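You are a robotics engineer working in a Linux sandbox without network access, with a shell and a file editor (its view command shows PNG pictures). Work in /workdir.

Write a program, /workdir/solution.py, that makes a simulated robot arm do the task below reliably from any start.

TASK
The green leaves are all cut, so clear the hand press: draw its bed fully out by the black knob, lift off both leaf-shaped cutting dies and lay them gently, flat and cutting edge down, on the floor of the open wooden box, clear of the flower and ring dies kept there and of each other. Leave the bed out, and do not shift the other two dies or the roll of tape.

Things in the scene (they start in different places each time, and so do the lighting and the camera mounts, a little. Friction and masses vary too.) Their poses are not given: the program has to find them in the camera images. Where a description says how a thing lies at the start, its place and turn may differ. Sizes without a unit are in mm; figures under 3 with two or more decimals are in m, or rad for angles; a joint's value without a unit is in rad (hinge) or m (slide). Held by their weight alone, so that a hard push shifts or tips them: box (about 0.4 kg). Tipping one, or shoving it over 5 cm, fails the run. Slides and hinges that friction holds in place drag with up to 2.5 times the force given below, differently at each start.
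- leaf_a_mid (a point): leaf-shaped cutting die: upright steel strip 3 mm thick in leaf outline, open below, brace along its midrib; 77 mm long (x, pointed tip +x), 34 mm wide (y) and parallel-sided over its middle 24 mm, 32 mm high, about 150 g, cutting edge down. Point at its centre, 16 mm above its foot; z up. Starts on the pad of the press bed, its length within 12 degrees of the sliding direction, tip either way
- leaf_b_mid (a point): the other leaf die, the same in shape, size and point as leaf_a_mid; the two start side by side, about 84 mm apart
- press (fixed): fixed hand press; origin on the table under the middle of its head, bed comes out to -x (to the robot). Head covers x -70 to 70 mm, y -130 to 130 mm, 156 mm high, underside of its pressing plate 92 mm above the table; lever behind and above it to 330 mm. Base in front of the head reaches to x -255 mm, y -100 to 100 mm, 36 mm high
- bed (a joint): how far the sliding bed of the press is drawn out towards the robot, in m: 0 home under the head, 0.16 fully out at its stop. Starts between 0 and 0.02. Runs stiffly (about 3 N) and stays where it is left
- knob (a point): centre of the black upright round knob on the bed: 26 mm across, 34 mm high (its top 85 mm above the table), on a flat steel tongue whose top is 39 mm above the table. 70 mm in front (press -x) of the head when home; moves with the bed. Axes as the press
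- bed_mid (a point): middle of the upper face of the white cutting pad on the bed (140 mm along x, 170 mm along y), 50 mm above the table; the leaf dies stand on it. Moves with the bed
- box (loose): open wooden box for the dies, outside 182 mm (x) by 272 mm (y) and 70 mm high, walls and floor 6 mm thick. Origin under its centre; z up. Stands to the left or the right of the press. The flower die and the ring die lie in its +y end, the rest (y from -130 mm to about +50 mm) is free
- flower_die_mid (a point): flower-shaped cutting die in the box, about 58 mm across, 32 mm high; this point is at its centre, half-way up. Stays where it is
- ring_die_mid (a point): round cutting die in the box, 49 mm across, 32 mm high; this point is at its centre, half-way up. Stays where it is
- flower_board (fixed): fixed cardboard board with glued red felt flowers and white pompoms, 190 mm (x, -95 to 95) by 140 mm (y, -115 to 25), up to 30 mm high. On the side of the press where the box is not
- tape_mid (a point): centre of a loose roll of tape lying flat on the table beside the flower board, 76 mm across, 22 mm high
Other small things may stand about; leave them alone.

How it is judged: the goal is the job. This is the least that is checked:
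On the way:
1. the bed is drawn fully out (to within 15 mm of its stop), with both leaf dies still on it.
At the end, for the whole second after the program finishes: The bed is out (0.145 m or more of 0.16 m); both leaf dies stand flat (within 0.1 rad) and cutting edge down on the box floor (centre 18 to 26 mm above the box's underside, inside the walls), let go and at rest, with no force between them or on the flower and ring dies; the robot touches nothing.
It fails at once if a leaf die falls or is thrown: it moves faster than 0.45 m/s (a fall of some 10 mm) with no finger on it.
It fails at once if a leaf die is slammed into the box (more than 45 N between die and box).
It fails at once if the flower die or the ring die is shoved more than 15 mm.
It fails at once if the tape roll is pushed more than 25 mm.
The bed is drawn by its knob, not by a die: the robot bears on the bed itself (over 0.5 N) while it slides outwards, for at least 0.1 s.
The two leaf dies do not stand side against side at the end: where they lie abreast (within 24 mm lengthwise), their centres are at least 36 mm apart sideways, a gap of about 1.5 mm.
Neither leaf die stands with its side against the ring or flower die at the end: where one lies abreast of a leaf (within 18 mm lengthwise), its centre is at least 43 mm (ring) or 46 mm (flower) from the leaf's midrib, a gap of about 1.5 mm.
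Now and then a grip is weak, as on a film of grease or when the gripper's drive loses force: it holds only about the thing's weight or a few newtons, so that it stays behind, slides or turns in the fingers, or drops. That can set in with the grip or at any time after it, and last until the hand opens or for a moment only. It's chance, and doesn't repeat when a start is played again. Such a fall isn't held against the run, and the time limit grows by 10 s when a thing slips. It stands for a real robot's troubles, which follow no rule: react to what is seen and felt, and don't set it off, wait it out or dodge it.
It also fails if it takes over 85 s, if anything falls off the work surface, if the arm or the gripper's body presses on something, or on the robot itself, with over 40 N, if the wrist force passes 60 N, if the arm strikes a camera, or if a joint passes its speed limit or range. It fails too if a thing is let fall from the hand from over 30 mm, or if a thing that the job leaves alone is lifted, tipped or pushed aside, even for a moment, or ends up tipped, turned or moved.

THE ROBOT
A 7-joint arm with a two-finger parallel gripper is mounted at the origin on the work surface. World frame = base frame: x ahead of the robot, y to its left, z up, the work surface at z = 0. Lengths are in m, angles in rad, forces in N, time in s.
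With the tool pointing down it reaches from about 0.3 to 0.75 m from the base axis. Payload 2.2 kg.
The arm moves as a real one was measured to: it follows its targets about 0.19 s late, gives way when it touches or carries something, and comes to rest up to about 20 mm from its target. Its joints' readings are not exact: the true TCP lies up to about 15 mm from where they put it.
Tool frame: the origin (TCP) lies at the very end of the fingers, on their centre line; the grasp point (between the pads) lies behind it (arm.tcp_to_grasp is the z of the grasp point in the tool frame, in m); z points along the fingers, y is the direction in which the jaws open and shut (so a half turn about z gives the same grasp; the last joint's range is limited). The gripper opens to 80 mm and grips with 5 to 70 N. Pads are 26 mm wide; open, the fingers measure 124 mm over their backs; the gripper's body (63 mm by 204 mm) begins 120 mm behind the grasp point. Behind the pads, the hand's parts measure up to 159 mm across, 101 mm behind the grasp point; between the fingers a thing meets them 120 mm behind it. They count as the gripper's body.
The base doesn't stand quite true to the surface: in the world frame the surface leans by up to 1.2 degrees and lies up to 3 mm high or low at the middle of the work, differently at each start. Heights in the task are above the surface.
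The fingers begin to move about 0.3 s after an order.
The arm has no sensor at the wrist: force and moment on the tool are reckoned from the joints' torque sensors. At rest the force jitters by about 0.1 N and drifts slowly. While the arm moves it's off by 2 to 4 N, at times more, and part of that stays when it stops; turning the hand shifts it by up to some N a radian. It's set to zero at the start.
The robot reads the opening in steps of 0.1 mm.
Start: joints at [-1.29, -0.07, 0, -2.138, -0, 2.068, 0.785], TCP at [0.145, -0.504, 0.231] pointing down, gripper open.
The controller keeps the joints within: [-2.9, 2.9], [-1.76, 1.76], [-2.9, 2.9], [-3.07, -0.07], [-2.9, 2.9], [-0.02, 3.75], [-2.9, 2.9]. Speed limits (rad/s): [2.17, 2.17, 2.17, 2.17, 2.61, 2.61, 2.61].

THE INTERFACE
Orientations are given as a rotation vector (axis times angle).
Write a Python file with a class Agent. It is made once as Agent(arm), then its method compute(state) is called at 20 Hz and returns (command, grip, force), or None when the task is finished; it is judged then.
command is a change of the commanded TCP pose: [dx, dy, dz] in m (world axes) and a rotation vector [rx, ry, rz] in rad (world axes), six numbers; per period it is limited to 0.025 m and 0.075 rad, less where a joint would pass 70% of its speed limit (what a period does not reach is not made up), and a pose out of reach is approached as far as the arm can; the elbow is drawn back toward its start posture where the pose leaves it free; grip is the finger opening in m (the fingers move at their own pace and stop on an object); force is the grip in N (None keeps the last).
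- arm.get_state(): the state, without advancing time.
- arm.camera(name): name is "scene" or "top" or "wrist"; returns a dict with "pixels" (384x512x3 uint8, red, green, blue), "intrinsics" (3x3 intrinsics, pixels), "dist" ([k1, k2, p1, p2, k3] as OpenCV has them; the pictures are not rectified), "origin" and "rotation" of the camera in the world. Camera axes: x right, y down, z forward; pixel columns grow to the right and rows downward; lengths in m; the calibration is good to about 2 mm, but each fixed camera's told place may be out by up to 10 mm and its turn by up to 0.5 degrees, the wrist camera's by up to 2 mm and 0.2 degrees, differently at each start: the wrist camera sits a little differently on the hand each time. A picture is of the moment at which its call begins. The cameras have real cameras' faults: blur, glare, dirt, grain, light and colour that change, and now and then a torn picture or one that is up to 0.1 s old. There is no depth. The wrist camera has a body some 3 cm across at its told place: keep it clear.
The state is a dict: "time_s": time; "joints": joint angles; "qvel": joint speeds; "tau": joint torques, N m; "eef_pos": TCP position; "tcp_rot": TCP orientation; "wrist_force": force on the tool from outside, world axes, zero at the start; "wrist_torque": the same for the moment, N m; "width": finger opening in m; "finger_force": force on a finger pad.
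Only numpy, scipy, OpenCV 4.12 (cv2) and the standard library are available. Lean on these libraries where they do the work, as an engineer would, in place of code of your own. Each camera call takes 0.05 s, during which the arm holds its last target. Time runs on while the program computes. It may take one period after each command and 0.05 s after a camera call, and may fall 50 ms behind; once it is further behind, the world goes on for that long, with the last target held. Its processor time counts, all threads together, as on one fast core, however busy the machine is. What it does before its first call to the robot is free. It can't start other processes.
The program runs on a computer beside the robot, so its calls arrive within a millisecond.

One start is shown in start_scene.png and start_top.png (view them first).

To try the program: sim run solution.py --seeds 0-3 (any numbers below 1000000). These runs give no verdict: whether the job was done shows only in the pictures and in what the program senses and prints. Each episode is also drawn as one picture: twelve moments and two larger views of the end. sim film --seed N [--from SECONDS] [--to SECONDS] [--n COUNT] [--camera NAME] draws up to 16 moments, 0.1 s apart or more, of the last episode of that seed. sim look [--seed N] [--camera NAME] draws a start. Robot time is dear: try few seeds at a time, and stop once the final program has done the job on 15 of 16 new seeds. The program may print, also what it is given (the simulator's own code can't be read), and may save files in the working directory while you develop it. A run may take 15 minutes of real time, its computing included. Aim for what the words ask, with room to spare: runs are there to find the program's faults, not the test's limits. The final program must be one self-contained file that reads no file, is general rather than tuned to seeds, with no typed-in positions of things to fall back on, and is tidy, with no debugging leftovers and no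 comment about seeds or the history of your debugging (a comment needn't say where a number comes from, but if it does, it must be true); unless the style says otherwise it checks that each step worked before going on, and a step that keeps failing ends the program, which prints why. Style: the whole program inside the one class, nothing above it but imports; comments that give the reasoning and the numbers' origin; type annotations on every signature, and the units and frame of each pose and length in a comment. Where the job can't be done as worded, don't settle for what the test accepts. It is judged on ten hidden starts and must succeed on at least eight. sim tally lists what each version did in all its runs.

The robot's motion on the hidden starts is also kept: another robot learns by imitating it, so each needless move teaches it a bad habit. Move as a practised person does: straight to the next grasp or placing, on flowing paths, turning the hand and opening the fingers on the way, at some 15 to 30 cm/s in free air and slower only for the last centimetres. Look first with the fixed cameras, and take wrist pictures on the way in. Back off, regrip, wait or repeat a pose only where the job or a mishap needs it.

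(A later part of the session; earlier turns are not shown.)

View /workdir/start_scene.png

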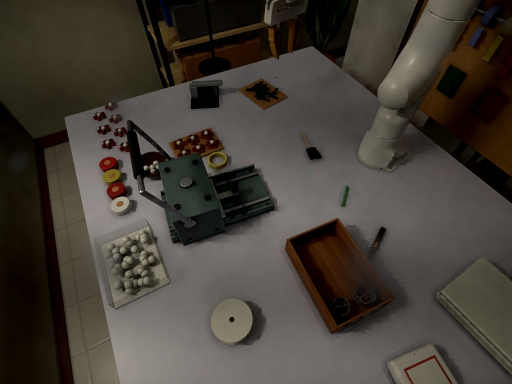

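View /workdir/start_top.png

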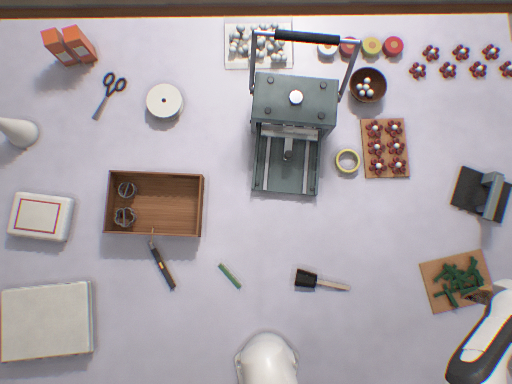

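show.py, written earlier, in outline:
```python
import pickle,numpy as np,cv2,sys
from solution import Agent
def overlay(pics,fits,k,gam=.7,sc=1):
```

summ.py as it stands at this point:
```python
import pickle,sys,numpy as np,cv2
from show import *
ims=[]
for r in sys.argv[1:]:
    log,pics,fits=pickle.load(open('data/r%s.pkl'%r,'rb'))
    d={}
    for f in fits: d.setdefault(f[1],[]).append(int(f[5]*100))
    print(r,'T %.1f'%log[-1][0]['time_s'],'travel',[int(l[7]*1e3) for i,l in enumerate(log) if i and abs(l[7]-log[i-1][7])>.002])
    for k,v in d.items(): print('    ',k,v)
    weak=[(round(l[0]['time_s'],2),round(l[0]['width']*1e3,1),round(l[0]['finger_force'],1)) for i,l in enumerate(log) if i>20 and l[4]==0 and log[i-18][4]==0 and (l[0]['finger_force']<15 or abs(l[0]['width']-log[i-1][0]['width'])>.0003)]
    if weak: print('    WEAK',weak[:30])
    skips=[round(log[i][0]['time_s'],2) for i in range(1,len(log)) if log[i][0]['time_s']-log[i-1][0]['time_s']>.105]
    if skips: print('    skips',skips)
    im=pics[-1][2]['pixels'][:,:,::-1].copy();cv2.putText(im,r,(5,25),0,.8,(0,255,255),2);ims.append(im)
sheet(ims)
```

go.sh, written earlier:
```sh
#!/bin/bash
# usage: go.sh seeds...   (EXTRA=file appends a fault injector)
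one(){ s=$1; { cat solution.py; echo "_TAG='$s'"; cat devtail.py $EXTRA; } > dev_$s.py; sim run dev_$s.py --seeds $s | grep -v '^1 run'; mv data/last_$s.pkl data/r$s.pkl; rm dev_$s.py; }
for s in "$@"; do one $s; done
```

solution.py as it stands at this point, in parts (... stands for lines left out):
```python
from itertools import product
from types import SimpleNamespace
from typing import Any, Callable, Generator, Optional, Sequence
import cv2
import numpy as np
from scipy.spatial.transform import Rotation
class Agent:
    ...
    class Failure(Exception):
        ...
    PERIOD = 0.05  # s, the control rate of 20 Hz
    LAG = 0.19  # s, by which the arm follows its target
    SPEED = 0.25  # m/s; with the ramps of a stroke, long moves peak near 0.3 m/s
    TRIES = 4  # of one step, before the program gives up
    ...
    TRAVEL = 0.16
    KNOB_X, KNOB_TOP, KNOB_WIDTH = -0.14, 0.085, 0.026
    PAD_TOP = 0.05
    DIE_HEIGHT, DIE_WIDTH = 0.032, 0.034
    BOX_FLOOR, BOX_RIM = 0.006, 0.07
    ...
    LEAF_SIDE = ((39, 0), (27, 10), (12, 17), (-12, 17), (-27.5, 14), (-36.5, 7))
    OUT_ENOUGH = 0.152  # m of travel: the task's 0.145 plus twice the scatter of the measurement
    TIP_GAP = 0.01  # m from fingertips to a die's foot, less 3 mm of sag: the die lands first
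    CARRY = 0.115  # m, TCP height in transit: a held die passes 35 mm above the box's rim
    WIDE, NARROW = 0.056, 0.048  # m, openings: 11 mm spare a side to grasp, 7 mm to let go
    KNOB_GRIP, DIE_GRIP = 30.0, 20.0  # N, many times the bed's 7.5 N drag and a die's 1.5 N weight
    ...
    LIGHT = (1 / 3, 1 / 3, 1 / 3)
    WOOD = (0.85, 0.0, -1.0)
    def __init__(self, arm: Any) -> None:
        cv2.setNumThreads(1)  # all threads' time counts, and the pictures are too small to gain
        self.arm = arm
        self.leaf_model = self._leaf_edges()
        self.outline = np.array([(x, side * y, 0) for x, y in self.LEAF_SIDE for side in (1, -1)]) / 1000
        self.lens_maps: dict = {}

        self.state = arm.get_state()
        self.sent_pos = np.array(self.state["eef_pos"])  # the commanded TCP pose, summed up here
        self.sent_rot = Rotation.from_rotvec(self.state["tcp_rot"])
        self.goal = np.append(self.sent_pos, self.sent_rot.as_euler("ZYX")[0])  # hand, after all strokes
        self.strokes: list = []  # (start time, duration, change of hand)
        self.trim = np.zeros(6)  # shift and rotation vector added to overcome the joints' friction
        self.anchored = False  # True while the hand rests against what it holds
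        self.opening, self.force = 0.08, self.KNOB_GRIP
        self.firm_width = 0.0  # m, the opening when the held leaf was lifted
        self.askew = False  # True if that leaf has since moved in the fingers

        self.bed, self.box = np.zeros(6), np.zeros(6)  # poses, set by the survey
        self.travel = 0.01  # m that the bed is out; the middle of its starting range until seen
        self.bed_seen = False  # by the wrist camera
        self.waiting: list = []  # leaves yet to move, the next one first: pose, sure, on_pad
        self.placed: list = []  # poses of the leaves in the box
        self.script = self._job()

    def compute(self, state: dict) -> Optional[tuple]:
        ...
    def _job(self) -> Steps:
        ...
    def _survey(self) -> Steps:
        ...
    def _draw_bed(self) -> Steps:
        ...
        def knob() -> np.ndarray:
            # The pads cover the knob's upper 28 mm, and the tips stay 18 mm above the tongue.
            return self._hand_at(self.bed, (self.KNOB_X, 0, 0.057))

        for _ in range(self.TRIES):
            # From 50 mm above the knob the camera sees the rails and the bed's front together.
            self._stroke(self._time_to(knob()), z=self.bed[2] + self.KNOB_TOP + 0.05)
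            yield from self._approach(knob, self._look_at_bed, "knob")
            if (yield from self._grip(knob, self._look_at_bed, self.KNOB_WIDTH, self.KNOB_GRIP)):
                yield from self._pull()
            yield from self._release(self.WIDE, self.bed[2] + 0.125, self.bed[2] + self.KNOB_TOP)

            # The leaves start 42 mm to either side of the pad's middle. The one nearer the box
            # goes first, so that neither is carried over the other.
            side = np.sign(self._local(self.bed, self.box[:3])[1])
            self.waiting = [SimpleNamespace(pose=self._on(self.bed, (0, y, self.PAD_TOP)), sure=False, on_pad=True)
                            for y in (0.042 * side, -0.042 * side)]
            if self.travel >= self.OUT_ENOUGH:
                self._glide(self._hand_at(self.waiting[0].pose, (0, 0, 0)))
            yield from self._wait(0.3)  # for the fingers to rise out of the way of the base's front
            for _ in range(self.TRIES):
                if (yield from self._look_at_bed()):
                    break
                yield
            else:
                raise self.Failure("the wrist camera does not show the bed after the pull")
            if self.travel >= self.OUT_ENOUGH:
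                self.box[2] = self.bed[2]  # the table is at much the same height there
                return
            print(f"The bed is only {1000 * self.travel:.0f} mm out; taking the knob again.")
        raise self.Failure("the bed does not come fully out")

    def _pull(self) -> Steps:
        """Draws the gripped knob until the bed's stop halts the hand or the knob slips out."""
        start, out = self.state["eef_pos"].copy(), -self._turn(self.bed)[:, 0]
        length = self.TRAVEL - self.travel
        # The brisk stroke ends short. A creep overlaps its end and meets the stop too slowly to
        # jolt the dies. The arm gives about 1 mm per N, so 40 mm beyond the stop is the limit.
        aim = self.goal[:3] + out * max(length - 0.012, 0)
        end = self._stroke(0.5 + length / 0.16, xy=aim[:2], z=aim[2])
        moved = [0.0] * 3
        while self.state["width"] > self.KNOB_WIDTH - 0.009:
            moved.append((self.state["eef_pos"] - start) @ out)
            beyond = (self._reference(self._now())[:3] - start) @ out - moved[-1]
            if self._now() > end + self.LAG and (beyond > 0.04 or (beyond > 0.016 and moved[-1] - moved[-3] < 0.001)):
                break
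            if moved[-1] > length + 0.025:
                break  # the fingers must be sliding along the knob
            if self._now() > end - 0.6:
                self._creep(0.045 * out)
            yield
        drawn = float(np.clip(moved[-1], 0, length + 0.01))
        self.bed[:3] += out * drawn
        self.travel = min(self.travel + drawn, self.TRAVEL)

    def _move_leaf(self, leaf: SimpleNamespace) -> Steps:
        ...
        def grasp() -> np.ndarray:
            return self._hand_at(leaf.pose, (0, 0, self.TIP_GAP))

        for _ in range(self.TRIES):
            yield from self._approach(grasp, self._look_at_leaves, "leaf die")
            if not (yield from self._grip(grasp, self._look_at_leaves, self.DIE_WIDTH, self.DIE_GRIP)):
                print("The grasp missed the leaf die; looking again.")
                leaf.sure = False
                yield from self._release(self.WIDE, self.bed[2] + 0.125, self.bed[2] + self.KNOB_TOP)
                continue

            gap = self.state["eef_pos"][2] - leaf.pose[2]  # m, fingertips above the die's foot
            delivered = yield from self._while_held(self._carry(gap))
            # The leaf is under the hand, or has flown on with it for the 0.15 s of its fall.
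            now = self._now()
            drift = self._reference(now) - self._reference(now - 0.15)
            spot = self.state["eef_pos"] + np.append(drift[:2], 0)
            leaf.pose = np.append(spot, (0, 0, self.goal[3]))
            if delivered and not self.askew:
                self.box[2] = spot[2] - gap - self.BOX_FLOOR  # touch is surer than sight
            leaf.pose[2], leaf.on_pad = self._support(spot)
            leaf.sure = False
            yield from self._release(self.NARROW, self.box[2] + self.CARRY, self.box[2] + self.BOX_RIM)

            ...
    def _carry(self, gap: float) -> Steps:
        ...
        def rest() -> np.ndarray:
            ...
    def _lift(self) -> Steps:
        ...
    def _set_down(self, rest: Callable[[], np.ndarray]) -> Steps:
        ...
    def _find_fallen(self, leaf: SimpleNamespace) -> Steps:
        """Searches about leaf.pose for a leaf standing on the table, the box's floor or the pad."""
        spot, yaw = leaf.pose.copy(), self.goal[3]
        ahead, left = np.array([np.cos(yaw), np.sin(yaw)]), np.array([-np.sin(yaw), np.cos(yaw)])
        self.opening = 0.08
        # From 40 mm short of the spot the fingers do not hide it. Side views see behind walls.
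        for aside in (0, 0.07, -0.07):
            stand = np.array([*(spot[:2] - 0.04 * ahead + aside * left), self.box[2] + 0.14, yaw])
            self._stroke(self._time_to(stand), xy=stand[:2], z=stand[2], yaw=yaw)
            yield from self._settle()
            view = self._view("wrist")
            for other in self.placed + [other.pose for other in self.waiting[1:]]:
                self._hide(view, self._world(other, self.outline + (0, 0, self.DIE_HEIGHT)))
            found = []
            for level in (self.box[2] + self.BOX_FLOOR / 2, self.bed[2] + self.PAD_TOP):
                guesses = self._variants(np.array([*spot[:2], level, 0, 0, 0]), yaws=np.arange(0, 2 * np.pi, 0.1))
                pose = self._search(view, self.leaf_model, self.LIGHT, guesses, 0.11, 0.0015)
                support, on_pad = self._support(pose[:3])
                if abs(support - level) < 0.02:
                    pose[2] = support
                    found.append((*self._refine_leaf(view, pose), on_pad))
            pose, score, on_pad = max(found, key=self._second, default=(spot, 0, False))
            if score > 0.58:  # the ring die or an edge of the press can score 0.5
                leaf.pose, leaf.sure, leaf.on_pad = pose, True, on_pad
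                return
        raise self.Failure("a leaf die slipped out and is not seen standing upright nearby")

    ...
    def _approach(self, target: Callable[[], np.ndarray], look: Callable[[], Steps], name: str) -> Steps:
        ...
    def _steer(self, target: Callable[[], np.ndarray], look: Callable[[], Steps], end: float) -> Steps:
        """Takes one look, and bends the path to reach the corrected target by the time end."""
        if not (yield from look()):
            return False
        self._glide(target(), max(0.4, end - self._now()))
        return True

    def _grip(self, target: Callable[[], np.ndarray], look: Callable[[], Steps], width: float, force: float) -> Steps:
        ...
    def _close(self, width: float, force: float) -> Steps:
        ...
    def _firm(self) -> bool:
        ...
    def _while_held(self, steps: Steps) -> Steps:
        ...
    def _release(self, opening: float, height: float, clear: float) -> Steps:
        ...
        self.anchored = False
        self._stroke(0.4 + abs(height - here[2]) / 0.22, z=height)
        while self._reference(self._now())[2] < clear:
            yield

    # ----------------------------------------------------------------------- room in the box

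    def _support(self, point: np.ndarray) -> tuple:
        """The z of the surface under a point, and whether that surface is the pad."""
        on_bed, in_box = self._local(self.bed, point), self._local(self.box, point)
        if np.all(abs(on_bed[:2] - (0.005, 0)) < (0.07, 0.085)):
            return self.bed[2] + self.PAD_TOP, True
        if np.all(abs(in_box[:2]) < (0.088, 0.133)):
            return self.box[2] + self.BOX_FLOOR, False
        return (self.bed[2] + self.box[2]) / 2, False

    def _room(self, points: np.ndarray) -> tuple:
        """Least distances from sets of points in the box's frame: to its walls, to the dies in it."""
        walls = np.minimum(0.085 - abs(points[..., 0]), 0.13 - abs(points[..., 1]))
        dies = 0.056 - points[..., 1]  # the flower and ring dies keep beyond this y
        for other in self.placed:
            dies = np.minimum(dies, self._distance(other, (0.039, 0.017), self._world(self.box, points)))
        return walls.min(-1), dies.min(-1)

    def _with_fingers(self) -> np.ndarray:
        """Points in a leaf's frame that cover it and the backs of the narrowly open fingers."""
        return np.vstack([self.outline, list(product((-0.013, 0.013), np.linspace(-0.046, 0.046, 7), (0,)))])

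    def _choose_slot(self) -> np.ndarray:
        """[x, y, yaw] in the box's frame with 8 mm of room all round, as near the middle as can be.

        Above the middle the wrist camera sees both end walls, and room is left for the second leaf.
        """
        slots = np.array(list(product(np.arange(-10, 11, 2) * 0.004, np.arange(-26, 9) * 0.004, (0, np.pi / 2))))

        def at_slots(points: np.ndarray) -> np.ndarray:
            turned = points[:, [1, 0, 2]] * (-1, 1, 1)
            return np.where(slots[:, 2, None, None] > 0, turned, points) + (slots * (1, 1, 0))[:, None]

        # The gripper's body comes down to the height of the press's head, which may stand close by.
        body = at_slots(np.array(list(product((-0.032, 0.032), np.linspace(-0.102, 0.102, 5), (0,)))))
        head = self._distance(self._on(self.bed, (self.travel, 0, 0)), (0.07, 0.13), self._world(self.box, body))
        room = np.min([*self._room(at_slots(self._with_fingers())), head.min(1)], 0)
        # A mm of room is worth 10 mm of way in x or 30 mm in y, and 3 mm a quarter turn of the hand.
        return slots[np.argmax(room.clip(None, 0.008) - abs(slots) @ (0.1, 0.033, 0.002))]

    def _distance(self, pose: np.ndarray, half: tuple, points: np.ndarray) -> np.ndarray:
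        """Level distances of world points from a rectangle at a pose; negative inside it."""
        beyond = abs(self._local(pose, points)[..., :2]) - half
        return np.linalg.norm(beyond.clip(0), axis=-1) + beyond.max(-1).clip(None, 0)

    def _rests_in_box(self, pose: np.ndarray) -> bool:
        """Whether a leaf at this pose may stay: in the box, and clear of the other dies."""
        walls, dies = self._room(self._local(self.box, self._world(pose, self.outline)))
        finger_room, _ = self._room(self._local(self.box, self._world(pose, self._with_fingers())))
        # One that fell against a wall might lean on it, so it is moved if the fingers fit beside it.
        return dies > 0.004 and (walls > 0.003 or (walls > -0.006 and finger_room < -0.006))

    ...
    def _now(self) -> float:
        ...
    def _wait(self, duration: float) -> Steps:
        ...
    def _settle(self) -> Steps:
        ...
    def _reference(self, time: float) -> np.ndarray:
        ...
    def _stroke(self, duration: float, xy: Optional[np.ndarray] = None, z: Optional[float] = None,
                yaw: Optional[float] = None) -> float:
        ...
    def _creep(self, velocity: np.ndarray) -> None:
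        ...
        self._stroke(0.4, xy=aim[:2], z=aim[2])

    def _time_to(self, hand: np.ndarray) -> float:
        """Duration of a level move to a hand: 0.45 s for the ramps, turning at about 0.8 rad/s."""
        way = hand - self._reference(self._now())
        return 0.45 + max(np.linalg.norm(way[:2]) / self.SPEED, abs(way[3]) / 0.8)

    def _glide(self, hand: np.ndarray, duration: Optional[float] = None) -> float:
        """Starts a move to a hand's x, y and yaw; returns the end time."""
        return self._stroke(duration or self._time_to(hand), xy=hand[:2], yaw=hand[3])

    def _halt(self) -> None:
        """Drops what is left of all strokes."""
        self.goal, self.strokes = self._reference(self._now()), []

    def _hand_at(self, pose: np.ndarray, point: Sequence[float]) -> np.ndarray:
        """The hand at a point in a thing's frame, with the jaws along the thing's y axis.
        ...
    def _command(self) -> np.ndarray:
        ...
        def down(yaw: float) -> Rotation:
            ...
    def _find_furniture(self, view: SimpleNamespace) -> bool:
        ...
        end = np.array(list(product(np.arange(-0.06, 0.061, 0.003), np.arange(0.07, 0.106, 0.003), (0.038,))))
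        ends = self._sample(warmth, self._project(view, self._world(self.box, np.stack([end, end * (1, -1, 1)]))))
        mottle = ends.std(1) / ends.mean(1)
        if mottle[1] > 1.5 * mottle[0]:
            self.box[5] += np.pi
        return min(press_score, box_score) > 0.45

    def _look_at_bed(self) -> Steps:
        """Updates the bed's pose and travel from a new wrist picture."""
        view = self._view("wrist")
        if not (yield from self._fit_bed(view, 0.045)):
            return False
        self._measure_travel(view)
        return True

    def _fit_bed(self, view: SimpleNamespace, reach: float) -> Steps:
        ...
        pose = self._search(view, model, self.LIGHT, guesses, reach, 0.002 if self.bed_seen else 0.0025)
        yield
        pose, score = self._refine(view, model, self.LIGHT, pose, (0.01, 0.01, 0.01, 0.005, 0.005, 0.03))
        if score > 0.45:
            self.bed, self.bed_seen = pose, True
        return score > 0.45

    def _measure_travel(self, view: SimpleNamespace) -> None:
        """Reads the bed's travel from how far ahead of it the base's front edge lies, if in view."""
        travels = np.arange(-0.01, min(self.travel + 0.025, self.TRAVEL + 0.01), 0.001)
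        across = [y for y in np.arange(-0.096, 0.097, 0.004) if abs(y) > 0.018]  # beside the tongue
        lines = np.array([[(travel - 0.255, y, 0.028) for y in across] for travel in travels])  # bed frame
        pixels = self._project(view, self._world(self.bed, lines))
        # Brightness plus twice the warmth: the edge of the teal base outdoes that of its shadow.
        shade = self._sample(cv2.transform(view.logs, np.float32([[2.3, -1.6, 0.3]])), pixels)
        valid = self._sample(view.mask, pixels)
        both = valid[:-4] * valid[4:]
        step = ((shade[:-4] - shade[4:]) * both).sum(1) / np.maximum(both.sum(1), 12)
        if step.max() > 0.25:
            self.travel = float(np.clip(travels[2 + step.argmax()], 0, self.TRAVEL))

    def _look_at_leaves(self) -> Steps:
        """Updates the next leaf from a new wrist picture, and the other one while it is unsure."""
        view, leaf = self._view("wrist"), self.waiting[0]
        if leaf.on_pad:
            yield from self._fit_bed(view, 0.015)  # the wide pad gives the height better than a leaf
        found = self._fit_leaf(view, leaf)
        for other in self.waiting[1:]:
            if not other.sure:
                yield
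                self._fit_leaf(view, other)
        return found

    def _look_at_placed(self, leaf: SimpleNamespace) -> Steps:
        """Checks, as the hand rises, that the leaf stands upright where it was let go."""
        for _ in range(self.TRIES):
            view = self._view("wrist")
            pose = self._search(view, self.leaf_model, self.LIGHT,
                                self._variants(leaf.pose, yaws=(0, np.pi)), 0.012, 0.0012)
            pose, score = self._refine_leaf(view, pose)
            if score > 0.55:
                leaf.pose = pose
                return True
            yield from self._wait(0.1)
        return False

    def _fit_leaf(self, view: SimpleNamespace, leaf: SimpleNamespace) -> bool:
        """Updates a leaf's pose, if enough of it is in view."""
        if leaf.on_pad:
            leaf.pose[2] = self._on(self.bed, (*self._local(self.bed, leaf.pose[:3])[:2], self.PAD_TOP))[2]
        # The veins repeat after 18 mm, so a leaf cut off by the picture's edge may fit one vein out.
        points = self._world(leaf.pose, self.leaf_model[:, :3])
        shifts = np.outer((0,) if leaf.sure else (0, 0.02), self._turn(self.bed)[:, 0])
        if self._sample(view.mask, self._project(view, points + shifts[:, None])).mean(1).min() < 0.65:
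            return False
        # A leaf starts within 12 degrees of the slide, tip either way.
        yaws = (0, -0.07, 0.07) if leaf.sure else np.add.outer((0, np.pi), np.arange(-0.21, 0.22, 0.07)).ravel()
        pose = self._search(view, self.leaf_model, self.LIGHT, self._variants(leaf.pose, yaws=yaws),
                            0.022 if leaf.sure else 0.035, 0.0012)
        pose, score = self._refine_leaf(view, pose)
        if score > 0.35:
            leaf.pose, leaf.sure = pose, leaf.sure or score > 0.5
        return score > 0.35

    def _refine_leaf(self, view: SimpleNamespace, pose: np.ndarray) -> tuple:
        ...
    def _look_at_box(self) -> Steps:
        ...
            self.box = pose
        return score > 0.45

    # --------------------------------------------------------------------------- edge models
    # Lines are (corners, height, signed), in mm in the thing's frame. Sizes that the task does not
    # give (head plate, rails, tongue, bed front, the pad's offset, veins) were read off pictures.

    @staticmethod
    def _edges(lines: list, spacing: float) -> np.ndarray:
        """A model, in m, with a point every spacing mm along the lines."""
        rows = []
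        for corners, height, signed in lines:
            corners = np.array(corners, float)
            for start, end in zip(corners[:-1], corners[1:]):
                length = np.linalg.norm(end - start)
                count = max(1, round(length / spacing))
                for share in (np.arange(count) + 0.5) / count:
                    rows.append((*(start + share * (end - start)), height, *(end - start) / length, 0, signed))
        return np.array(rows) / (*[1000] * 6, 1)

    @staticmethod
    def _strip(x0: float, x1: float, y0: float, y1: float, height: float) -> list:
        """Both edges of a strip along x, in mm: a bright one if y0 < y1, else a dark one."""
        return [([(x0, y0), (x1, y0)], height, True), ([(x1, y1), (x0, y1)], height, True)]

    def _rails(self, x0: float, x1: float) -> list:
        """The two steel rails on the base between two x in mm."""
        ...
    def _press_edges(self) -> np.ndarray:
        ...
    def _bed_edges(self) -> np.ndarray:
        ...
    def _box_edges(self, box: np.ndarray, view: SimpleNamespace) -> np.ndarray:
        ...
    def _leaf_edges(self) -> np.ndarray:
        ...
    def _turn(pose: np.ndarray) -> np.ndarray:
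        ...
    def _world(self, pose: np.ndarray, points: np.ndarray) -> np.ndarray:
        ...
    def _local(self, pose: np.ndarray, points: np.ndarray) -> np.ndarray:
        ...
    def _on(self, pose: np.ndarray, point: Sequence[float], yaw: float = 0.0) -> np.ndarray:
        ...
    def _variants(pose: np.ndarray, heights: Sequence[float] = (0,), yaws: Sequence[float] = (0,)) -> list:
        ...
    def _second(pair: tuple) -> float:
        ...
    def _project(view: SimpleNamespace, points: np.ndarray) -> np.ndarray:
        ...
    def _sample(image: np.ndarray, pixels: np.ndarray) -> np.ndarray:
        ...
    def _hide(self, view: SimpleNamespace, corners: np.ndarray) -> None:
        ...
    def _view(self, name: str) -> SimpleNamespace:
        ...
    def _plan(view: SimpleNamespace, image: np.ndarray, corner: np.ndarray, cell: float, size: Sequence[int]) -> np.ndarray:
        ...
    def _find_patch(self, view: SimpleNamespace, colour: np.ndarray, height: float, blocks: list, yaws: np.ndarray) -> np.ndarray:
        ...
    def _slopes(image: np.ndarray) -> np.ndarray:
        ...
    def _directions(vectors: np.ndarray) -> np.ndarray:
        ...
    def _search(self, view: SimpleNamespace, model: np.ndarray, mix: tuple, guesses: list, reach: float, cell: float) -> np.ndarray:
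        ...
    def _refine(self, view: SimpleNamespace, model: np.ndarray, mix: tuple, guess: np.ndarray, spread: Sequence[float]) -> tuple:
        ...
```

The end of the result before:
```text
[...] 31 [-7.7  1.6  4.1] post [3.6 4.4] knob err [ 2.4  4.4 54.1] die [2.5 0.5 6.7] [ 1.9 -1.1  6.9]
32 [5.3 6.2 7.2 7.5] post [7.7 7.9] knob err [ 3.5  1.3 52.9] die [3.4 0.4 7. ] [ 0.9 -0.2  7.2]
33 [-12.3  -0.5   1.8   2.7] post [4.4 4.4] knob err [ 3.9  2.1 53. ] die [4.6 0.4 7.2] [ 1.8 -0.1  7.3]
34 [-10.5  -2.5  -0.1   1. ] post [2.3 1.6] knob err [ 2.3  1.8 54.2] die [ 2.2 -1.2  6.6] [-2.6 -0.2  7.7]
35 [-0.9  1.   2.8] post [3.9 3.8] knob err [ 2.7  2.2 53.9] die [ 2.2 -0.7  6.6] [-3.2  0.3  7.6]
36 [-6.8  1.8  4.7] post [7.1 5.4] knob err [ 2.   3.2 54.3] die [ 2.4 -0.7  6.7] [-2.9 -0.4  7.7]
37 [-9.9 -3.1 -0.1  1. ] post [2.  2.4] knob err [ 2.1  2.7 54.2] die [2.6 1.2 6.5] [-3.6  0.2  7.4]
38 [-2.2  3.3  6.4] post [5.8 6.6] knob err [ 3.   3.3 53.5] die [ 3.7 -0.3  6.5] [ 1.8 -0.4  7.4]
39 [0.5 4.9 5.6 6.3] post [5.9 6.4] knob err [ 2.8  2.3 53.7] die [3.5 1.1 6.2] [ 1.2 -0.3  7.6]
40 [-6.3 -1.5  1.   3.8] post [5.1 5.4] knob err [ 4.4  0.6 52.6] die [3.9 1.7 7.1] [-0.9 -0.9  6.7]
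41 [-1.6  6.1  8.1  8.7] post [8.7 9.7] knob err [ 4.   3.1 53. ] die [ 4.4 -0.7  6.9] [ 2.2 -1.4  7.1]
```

```bash
cd /workdir; cat > clr.py <<'E'
from show import *
from itertools import product
from scipy.spatial.transform import Rotation as R
rs=sys.argv[1:] or [0,1,2,4,5,6,7,8,9,10,11,12,13,20,21,22,23]+list(range(30,42))
for r in rs:
    log,pics,fits=pickle.load(open('data/r%s.pkl'%r,'rb'))
    f=[f for f in fits if 'bed' in f[1] and f[6]>.1][0];head=A._on(f[4],(.16,0,0));box=fits[1][4]
    fp=np.array([(.039,0,0),(-.039,0,0),(.013,.05,0),(.013,-.05,0),(.02,.017,0),(.02,-.017,0)]);m=9;mb=9
    body=np.array(list(product((-.032,.032),np.linspace(-.102,.102,9),(0,))))
    for l in log:
        s=l[0];T=R.from_rotvec(s['tcp_rot'])
        if s['time_s']>7.5:
            m=min(m,A._distance(head,(.07,.13),s['eef_pos']+T.apply(fp)).min())
            if s['eef_pos'][2]<.04: mb=min(mb,A._distance(head,(.07,.15),s['eef_pos']+T.apply(body)).min())
    print(r,'press',head[[0,1,5]]*1e3,'box',box[[0,1,5]]*1e3,'box in press',A._local(head,box[:3])[:2]*1e3,'clear %.0f body %.0f'%(m*1e3,mb*1e3))
E
python3 clr.py
```

```text
0 press [ 652.2  -77.1 -321.1] box [ 438.2 -381.4 -101.5] box in press [-107.  -356.3] clear 23 body 108
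1 press [675.6 114.1 170.9] box [458.4 393.1 -21.8] box in press [-166.6  311.9] clear 35 body 72
2 press [ 664.6 -119.1 -354.1] box [ 445.9 -401.8   38.4] box in press [-107.2 -341. ] clear 13 body 108
4 press [735.1 -34.7 -39.6] box [ 438.7 -281.2  -36.8] box in press [-286.4 -258. ] clear 22 body 9000
5 press [729.7 142.2  71.5] box [ 467.7 -280.5   97.7] box in press [-291.5 -402.8] clear 47 body 300
6 press [691.4  64.5 -27.6] box [ 438.5 -378.7   90.8] box in press [-240.5 -450. ] clear 21 body 245
7 press [ 726.6  -22.1 -247. ] box [440.8 332.   18.3] box in press [-363.8  273.5] clear 35 body 206
8 press [ 728.8  -64.7 -122.1] box [ 462.  -416.1  -23.6] box in press [-222.  -381.3] clear 18 body 179
9 press [695.8  25.3  37.8] box [ 547.7 -392.9   89. ] box in press [-163.8 -412.2] clear 39 body 252
10 press [727.4 -22.5 -83.7] box [ 501.2 -361.   125.9] box in press [-197.  -356.3] clear 47 body 155
11 press [619.   92.9  34.1] box [433.5 384.6  87.7] box in press [-175.4  297.8] clear 23 body 37
12 press [667.7 168.5 219. ] box [ 508.7 -348.    -9.8] box in press [-267.4 -469.6] clear 30 body 281
13 press [ 732.3  -34.3 -146. ] box [ 453.8 -285.2  -28. ] box in press [-239.  -288.8] clear 36 body 156
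20 press [ 627.3  -81.5 -157.3] box [ 568.2 -428.4   99.7] box in press [  -4.  -351.8] clear 3 body 9000
21 press [ 717.7  109.6 -109.6] box [ 452.6 -292.7   59.9] box in press [-219.5 -428.9] clear 30 body 120
22 press [ 673.6 -120.8 -138.1] box [470.5 275.7  96.3] box in press [-255.8  364.8] clear 45 body 9000
23 press [ 675.6   32.  -123.3] box [ 568.7 -373.6  -41. ] box in press [ -56.2 -415.6] clear 1 body 160
30 press [716.5 -32.7 -91.6] box [ 455.  -365.8   81.8] box in press [-229.9 -355.6] clear 41 body 171
31 press [650.8 -61.9  24.7] box [ 501.   387.1 -120.9] box in press [-138.7  452.5] clear 24 body 137
32 press [708.3  83.6   0.5] box [461.6 388.1  13.9] box in press [-246.6  304.6] clear 34 body 127
33 press [ 725.3  -75.4 -114.7] box [504.9 243.4  74. ] box in press [-255.4  291.5] clear 40 body 105
34 press [656.6 -18.4 -56.9] box [ 474.8 -361.9  152.9] box in press [-162.  -353.3] clear 45 body 126
35 press [657.1  73.9 230.8] box [ 505.4  365.8 -137.4] box in press [-80.9 318.9] clear -4 body 25
36 press [ 647.3 -124.  -318.1] box [ 491.5 -409.6  -61.2] box in press [ -58.7 -320. ] clear -14 body 69
37 press [665.1  62.5  37.1] box [494.  383.6 -91.4] box in press [-159.   327.2] clear 39 body 66
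38 press [670.  -99.7   6.4] box [530.  255.6   7.5] box in press [-137.8  356.2] clear 30 body 34
39 press [684.5  63.9  42.9] box [458.5 392.1  -2.3] box in press [-211.8  337.6] clear 27 body 104
40 press [ 731.4  -90.1 -382.8] box [533.3 284.  -56. ] box in press [-323.5  273.1] clear 42 body 142
41 press [715.8  -2.1 159.9] box [505.6 297.1 145. ] box in press [-159.9  328.9] clear 36 body 37
```

```bash
cd /workdir; python3 - <<'E'
s=open('solution.py').read()
def rep(a,b):
    global s
    assert s.count(a)==1,(s.count(a),a)
    s=s.replace(a,b)
def between(a,b,new):
    global s
    i=s.index(a);j=s.index(b,i);s=s[:i]+new+s[j:]
between("    def _glide(","    def _halt(",'''    def _glide(self, hand: np.ndarray) -> float:
        """Starts a move to a hand's x, y and yaw, round the press's head; returns the end time."""
        now, span = self._now(), self._time_to(hand)
        self._stroke(span, xy=hand[:2], yaw=hand[3])
        shares = np.linspace(0, 1, 15)
        hands = [self._reference(now + share * span) for share in shares]
        swept = np.array([self._world(np.array([*at[:3], 0, 0, at[3]]), self.footprint) for at in hands])
        # If the straight way passes within 25 mm of the head, thrice the arm's error in motion,
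        # it bows out to the front by the least that will do.
        out, bump = -self._turn(self.bed)[:, 0], np.sin(np.pi * shares)[:, None, None] ** 2
        wanted = min(0.025, self._from_head(swept[[0, -1]]).min() - 0.003)
        for bow in np.arange(0, 0.1, 0.005):
            if self._from_head(swept + bow * bump * out).min() >= wanted:
                break
        change = np.array([*(bow * out[:2]), 0, 0])
        self.strokes += [(now, span / 2, change), (now + span / 2, span / 2, -change)]
        return now + span

''')
rep("""        self._glide(target(), max(0.4, end - self._now()))
""","""        hand = target()
        self._stroke(max(0.4, end - self._now()), xy=hand[:2], yaw=hand[3])
""")
between("    def _with_fingers","    def _choose_slot","")
s=s.replace("self._with_fingers()","self.footprint")
rep("""        self.lens_maps: dict = {}
""","""        # Points in m in a leaf's frame: its outline, and that with the narrowly open fingers' backs.
        self.outline = np.array([(x, side * y, 0) for x, y in self.LEAF_SIDE for side in (1, -1)]) / 1000
        self.footprint = np.vstack([self.outline, list(product((-0.013, 0.013), np.linspace(-0.046, 0.046, 7), (0,)))])
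        self.lens_maps: dict = {}  # for undistorting, by camera name
""")
rep("""        self.leaf_model = self._leaf_edges()
        self.outline = np.array([(x, side * y, 0) for x, y in self.LEAF_SIDE for side in (1, -1)]) / 1000
""","""        self.leaf_model = self._leaf_edges()
""")
rep("""        head = self._distance(self._on(self.bed, (self.travel, 0, 0)), (0.07, 0.13), self._world(self.box, body))
""","""        head = self._from_head(self._world(self.box, body))
""")
rep("""    def _distance(self""",'''    def _from_head(self, points: np.ndarray) -> np.ndarray:
        """Level distances of world points from the press's head, with 10 mm for the lever's pivots."""
        return self._distance(self._on(self.bed, (self.travel, 0, 0)), (0.07, 0.14), points)

    def _distance(self''')
between("    def _look_at_bed","    def _measure_travel",'''    def _view_past_head(self) -> SimpleNamespace:
        """A new wrist view, with what the press's head hides masked out."""
        view = self._view("wrist")
        head = np.array(list(product((-0.072, 0.07), (-0.13, 0.13), (0.092, 0.156))))  # press frame
        self._hide(view, self._world(self.bed, head + (self.travel, 0, 0)))
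        return view

    def _look_at_bed(self) -> Steps:
        """Updates the bed's pose and travel from a new wrist picture."""
        view, model = self._view_past_head(), self._bed_edges()
        # Top camera and joints together may be 35 mm out, and blur can spoil the height of one look.
        guesses = self._variants(self.bed, (0, -0.01, 0.01), (0,) if self.bed_seen else (0, -0.03, 0.03))
        pose = self._search(view, model, self.LIGHT, guesses, 0.045, 0.0025)
        yield
        pose, score = self._refine(view, model, self.LIGHT, pose, (0.01, 0.01, 0.01, 0.005, 0.005, 0.03))
        if score < 0.55:
            return False
        self.bed, self.bed_seen = pose, True
        self._measure_travel(view)
        return True

''')
rep("lines = np.array([[(travel - 0.255, y, 0.028) for y in across] for travel in travels])  # bed frame",
    "# In the bed's frame. With the bed at its stop, the edge was measured at x = -92.5 mm.\n        lines = np.array([[(travel - 0.2525, y, 0.028) for y in across] for travel in travels])")
between("    def _look_at_leaves","    def _look_at_placed",'''    def _look_at_leaves(self) -> Steps:
        """Updates the next leaf from a new wrist picture, and the other one while it is unsure."""
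        view = self._view_past_head()
        found = self._fit_leaf(view, self.waiting[0])
        for other in self.waiting[1:]:
            if not other.sure:
                yield
                self._fit_leaf(view, other)
        return found

''')
rep("""        if leaf.on_pad:
            leaf.pose[2] = self._on(self.bed, (*self._local(self.bed, leaf.pose[:3])[:2], self.PAD_TOP))[2]
""","")
rep("""        if score > 0.35:
            leaf.pose, leaf.sure = pose, leaf.sure or score > 0.5
        return score > 0.35""","""        if score > 0.42:
            leaf.pose, leaf.sure = pose, leaf.sure or score > 0.5
        return score > 0.42""")
between("            # The leaves start 42 mm","            yield from self._wait(0.3)  # for the fingers","""            if self.travel > self.TRAVEL - 0.02:  # as far as the hand's own way can tell
                self._glide(self._hand_at(self._expected_leaves()[0], (0, 0, 0)))
""")
rep("""                self.box[2] = self.bed[2]  # the table is at much the same height there
""","""                self.waiting = [SimpleNamespace(pose=pose, sure=False) for pose in self._expected_leaves()]
                self.box[2] = self.bed[2]  # the table is at much the same height there
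""")
rep("""    def _pull(self)""",'''    def _expected_leaves(self) -> list:
        """The poses about which to search for the leaves: 84 mm apart, in the middle of the pad.

        The one nearer the box comes first, so that neither is carried over the other.
        """
        side = np.sign(self._local(self.bed, self.box[:3])[1])
        return [self._on(self.bed, (0, y, self.PAD_TOP)) for y in (0.042 * side, -0.042 * side)]

    def _pull(self)''')
rep("leaves yet to move, the next one first: pose, sure, on_pad","leaves yet to move, the next first: pose, and sure if well seen")
rep("""        drawn = float(np.clip(moved[-1], 0, length + 0.01))
""","""        # A knob that slipped out has stayed behind by about the pads' width.
        drawn = float(np.clip(moved[-1] - (0 if self._firm() else 0.026), 0, length + 0.01))
""")
rep("""                leaf.sure = False
                yield from self._release(self.WIDE, self.bed[2] + 0.125, self.bed[2] + self.KNOB_TOP)
                continue
""","""                yield from self._release(self.WIDE, self.bed[2] + self.CARRY, self.bed[2] + self.KNOB_TOP)
                yield from self._find_fallen(leaf)
                continue
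""")
rep("""            leaf.pose = np.append(spot, (0, 0, self.goal[3]))
""","")
rep("""            leaf.pose[2], leaf.on_pad = self._support(spot)
            leaf.sure = False
""","""            leaf.pose = np.array([*spot[:2], self._support(spot), 0, 0, self.goal[3]])
""")
between("            view = self._view(\"wrist\")\n            for other in self.placed","        raise self.Failure(\"a leaf die slipped","""            view = self._view_past_head()
            for other in self.placed + [waiting.pose for waiting in self.waiting[1:]]:
                self._hide(view, self._world(other, self.outline + (0, 0, self.DIE_HEIGHT)))
            for level in (self.bed[2] + self.PAD_TOP, self.box[2] + self.BOX_FLOOR / 2):
                guesses = self._variants(np.array([*spot[:2], level, 0, 0, 0]), yaws=np.arange(0, 2 * np.pi, 0.1))
                pose = self._search(view, self.leaf_model, self.LIGHT, guesses, 0.11, 0.0015)
                pose[2] = self._support(pose[:3])
                pose, score = self._refine_leaf(view, pose)
                # The ring die or an edge of the press can score 0.5, so the limit is higher here.
                if score > 0.58 and abs(pose[2] - level) < 0.02:
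                    leaf.pose, leaf.sure = pose, True
                    return
""")
between("    def _support(","    def _room(",'''    def _support(self, point: np.ndarray) -> float:
        """The z of the surface under a world point: the pad, the box's floor or the table."""
        if self._distance(self._on(self.bed, (0.005, 0, 0)), (0.07, 0.085), point) < 0:
            return self.bed[2] + self.PAD_TOP
        if self._distance(self.box, (0.088, 0.133), point) < 0:
            return self.box[2] + self.BOX_FLOOR
        return (self.bed[2] + self.box[2]) / 2

''')
between("    @staticmethod\n    def _second","    @staticmethod\n    def _project","")
open('solution.py','w').write(s)
E
cat > inj3.py <<'E'
_Dev = Agent
_MODE={'36':'knob','35':'slid','20':'pitch','23':'lowdrop','2':'paddrop','11':'slidflag','42':'knobend','43':'pitch2'}[_TAG]
class Agent(_Dev):
    def _grip(s,target,look,width,force):
        if width>.03 and not s.placed and _MODE.startswith('slid') and 'did' not in s.__dict__:
            s.did=1;r=yield from super()._grip(lambda:target()+(0,0,.014,0),look,width,force)
            s.waiting[0].pose[2]+=.014;return r
        if width>.03 and not s.placed and _MODE.startswith('pitch') and 'did' not in s.__dict__:
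            s.did=1;r=yield from super()._grip(target,look,width,force)
            # regrip with the hand pitched, then straighten: the die ends up turned in the fingers
            s.opening=.05;yield from s._wait(.5);s.pw=.3 if _MODE=='pitch' else -.45;s._stroke(.5,z=s.goal[2]+.004);yield from s._wait(1.2)
            r=yield from s._close(width,force);s._stroke(.5,z=s.goal[2]+.03);yield from s._wait(.7);s.pw=0;yield from s._wait(1)
            s.waiting[0].pose[2]+=.03;return r
        return (yield from super()._grip(target,look,width,force))
    def _set_down(s,rest):
        if _MODE=='slidflag' and not s.placed: s.firm_width+=.001
        return (yield from super()._set_down(rest))
    def compute(s,state):
        d=s.__dict__.setdefault('inj',dict(st=0));z=state['eef_pos'][2]
        hold=s.opening==0 and state['finger_force']>10
        if d['st']==0 and hold:
            if _MODE.startswith('knob') and s.travel<.1 and np.linalg.norm(state['eef_pos'][:2]-s._world(s.bed,np.array([-.14,0,0]))[:2])>(.02 if _MODE=='knob' else .075): d['st']=1
            if _MODE=='lowdrop' and s.waiting and s.goal[2]<.05 and z<.105 and not s.placed: d['st']=1
            if _MODE=='paddrop' and s.waiting and not s.placed and s.goal[2]>.1 and z>.063: d['st']=1
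        if d['st']==1 and state['finger_force']<2: print('INJ',_MODE,round(state['time_s'],2),state['eef_pos'].round(3));d['st']=2;d['n']=0
        if d['st']==2:
            d['n']+=1
            state=dict(state,width=.012) if d['n']>=3 else dict(state,finger_force=s.force)
            if s.opening>0: d['st']=3
        if d['st']==1: state=dict(state,finger_force=s.force)
        p=s.__dict__.get('pc',0);dp=np.clip(s.__dict__.get('pw',0)-p,-.025,.025);s.pc=p+dp
        if s.pc or dp: s.trim[3:]=0
        r=super().compute(state)
        if r is not None and d['st'] in(1,2) and s.opening==0: r=(r[0],.04,r[2])
        if r is not None and dp: r[0][3:]+=dp*np.array([-np.sin(s.goal[3]),np.cos(s.goal[3]),0])
        return r
E
echo 36 35 20 23 2 11 42 43 | EXTRA=inj3.py xargs -n1 -P4 ./go.sh | grep -v drawn; python3 summ.py 36 35 20 23 2 11 42 43; python3 clr.py 36 35 20 23 2 11 42 43
```

View /workdir/w.png

```text
seed 35: ran (23.25 s)
  peaks (forces smoothed over 0.04 s; joint_speed as a share of its limit): {'wrist_N': 15.0, 'joint_speed': 0.39}
  printed:
    Done: the bed is out and both leaf dies stand in the box.
seed 23: ran (25.88 s, 0.48 s of it while the program computed)
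  peaks (forces smoothed over 0.04 s; joint_speed as a share of its limit): {'wrist_N': 13.75, 'joint_speed': 0.34}
  printed:
    INJ lowdrop 12.95 [ 0.568 -0.379  0.051]
    The leaf die is not where it should be; looking for it.
    Done: the bed is out and both leaf dies stand in the box.
seed 36: ran (26.95 s)
  peaks (forces smoothed over 0.04 s; joint_speed as a share of its limit): {'wrist_N': 14.16, 'joint_speed': 0.36}
  printed:
    INJ knob 5.15 [ 0.427 -0.05   0.059]
    The bed is only 97 mm out; taking the knob again.
    Done: the bed is out and both leaf dies stand in the box.
seed 20: ran (28.55 s)
  peaks (forces smoothed over 0.04 s; joint_speed as a share of its limit): {'wrist_N': 21.78, 'joint_speed': 0.51}
  printed:
    Done: the bed is out and both leaf dies stand in the box.
seed 11: ran (24.65 s)
  peaks (forces smoothed over 0.04 s; joint_speed as a share of its limit): {'wrist_N': 17.96, 'joint_speed': 0.32}
  printed:
    Done: the bed is out and both leaf dies stand in the box.
seed 2: ran (28.41 s, 0.11 s of it while the program computed)
  peaks (forces smoothed over 0.04 s; joint_speed as a share of its limit): {'wrist_N': 13.16, 'joint_speed': 0.45}
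  printed:
    INJ paddrop 10.05 [ 0.497 -0.107  0.104]
    The leaf die is not where it should be; looking for it.
    Done: the bed is out and both leaf dies stand in the box.
seed 42: ran (26.75 s)
  peaks (forces smoothed over 0.04 s; joint_speed as a share of its limit): {'wrist_N': 20.68, 'joint_speed': 0.33}
  printed:
    INJ knobend 6.0 [0.468 0.008 0.06 ]
    The bed is only 122 mm out; taking the knob again.
    Done: the bed is out and both leaf dies stand in the box.
seed 43: ran (28.0 s)
  peaks (forces smoothed over 0.04 s; joint_speed as a share of its limit): {'wrist_N': 16.14, 'joint_speed': 0.7}
  printed:
    Done: the bed is out and both leaf dies stand in the box.
36 T 25.5 travel [16, 20, 80, 96, 160]
     _find_furniture [77, 98]
     _look_at_bed [80, 92, 96, 94, 96, 95, 91]
     _refine_leaf [67, 65, 56, 77, 73, 92, 52, 58, 67, 64, 88]
     _look_at_box [89, 97, 98, 95, 97, 89]
    WEAK [(5.15, 25.7, 30.0), (5.2, 29.6, 30.0)]
35 T 21.8 travel [13, 160]
     _find_furniture [75, 84]
     _look_at_bed [91, 95, 95, 93]
     _refine_leaf [63, 61, 64, 76, 70, 54, 57, 51, 70, 87]
     _look_at_box [77, 97, 95, 41, 59, 82]
20 T 27.1 travel [160]
     _find_furniture [85, 97]
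     _look_at_bed [84, 89, 95, 96, 91]
     _refine_leaf [59, 71, 64, 76, 71, 89, 54, 65, 77, 75, 92]
     _look_at_box [81, 83, 95, 63, 98, 90]
    WEAK [(16.4, 33.5, 5.0), (16.45, 33.5, 5.0), (16.5, 33.5, 5.0), (16.55, 33.5, 5.0), (16.6, 33.5, 5.0), (16.65, 33.5, 5.0), (16.7, 33.6, 5.1), (16.75, 33.6, 5.1)]
23 T 24.4 travel [160]
     _find_furniture [82, 88]
     _look_at_bed [75, 84, 88, 91, 92]
     _refine_leaf [76, 74, 67, 69, 72, 26, 81, 66, 70, 91]
     _look_at_box [90, 91, 96, 92, 97, 88]
    WEAK [(10.8, 32.8, 14.7), (10.85, 32.2, 20.4), (12.95, 34.5, 20.0), (13.0, 37.7, 20.0)]
    skips [15.13]
2 T 27.0 travel [160]
     _find_furniture [84, 96]
     _look_at_bed [78, 91, 94, 92]
     _refine_leaf [61, 73, 69, 74, 73, 70, 70, 67, 66, 89, 65, 74, 88]
     _look_at_box [79, 94, 98, 89, 97, 91]
    WEAK [(10.05, 34.8, 20.0), (10.1, 37.9, 20.0)]
    skips [11.56]
11 T 23.2 travel [21, 160]
     _find_furniture [83, 96]
     _look_at_bed [86, 94, 97, 94, 93]
     _refine_leaf [70, 51, 66, 70, 85, 59, 54, 65, 92]
     _look_at_box [58, 97, 97, 42, 60, 86]
    WEAK [(13.35, 33.2, 5.0), (13.4, 33.2, 5.0), (13.45, 33.2, 5.0), (13.5, 33.2, 5.0), (13.55, 33.2, 5.0), (13.6, 33.2, 5.0), (13.65, 33.3, 5.0), (13.7, 33.3, 5.0), (13.75, 33.3, 5.0), (13.8, 33.4, 5.0), (13.85, 33.5, 5.0), (13.9, 33.5, 5.0), (13.95, 33.5, 5.0), (14.0, 33.6, 5.0), (14.05, 33.6, 5.0), (14.1, 33.7, 5.0), (14.15, 33.7, 5.0), (14.2, 33.7, 7.5)]
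42 T 25.3 travel [122, 136, 158]
     _find_furniture [68, 98]
     _look_at_bed [73, 75, 85, 69, 71, 72, 74]
     _refine_leaf [64, 68, 60, 76, 83, 45, 62, 67, 91]
     _look_at_box [89, 97, 97, 38, 68, 86]
    WEAK [(6.0, 25.7, 30.0), (6.05, 29.6, 30.0)]
43 T 26.6 travel [12, 160]
     _find_furniture [81, 91]
     _look_at_bed [89, 94, 95, 95, 93]
     _refine_leaf [66, 71, 59, 73, 83, 66, 51, 81, 82, 90]
     _look_at_box [72, 91, 95, 94, 96, 90]
    WEAK [(16.4, 33.7, 5.0), (16.45, 33.6, 5.0), (16.5, 33.6, 5.0), (16.55, 33.6, 5.0), (16.6, 33.6, 5.0), (16.65, 33.6, 5.0), (16.7, 33.6, 5.0), (16.75, 33.7, 5.1), (16.8, 33.7, 5.0)]
36 press [ 647.6 -123.9 -317. ] box [ 491.5 -409.6  -61.2] box in press [ -59.2 -320. ] clear 19 body 69
35 press [657.3  74.1 231.6] box [ 505.4  365.8 -137.4] box in press [-80.8 318.8] clear 19 body 29
20 press [ 627.4  -81.1 -156.2] box [ 568.2 -428.4   99.7] box in press [  -4.5 -352.2] clear 22 body 95
23 press [ 675.5   32.  -123.2] box [ 568.7 -373.6  -41. ] box in press [ -56.2 -415.6] clear 23 body 167
2 press [ 664.9 -117.9 -354. ] box [ 446.2 -401.5   39.4] box in press [-106.8 -341.8] clear 20 body 112
11 press [619.   92.9  34.1] box [433.5 384.6  87.7] box in press [-175.4  297.9] clear 22 body 37
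42 press [762.8   1.7 -22.7] box [533.7 277.6 -87.3] box in press [-235.4  270.5] clear 61 body 129
43 press [665.8 -11.  131.5] box [ 514.2 -405.9 -147.2] box in press [-202.  -371.6] clear 42 body 163
```

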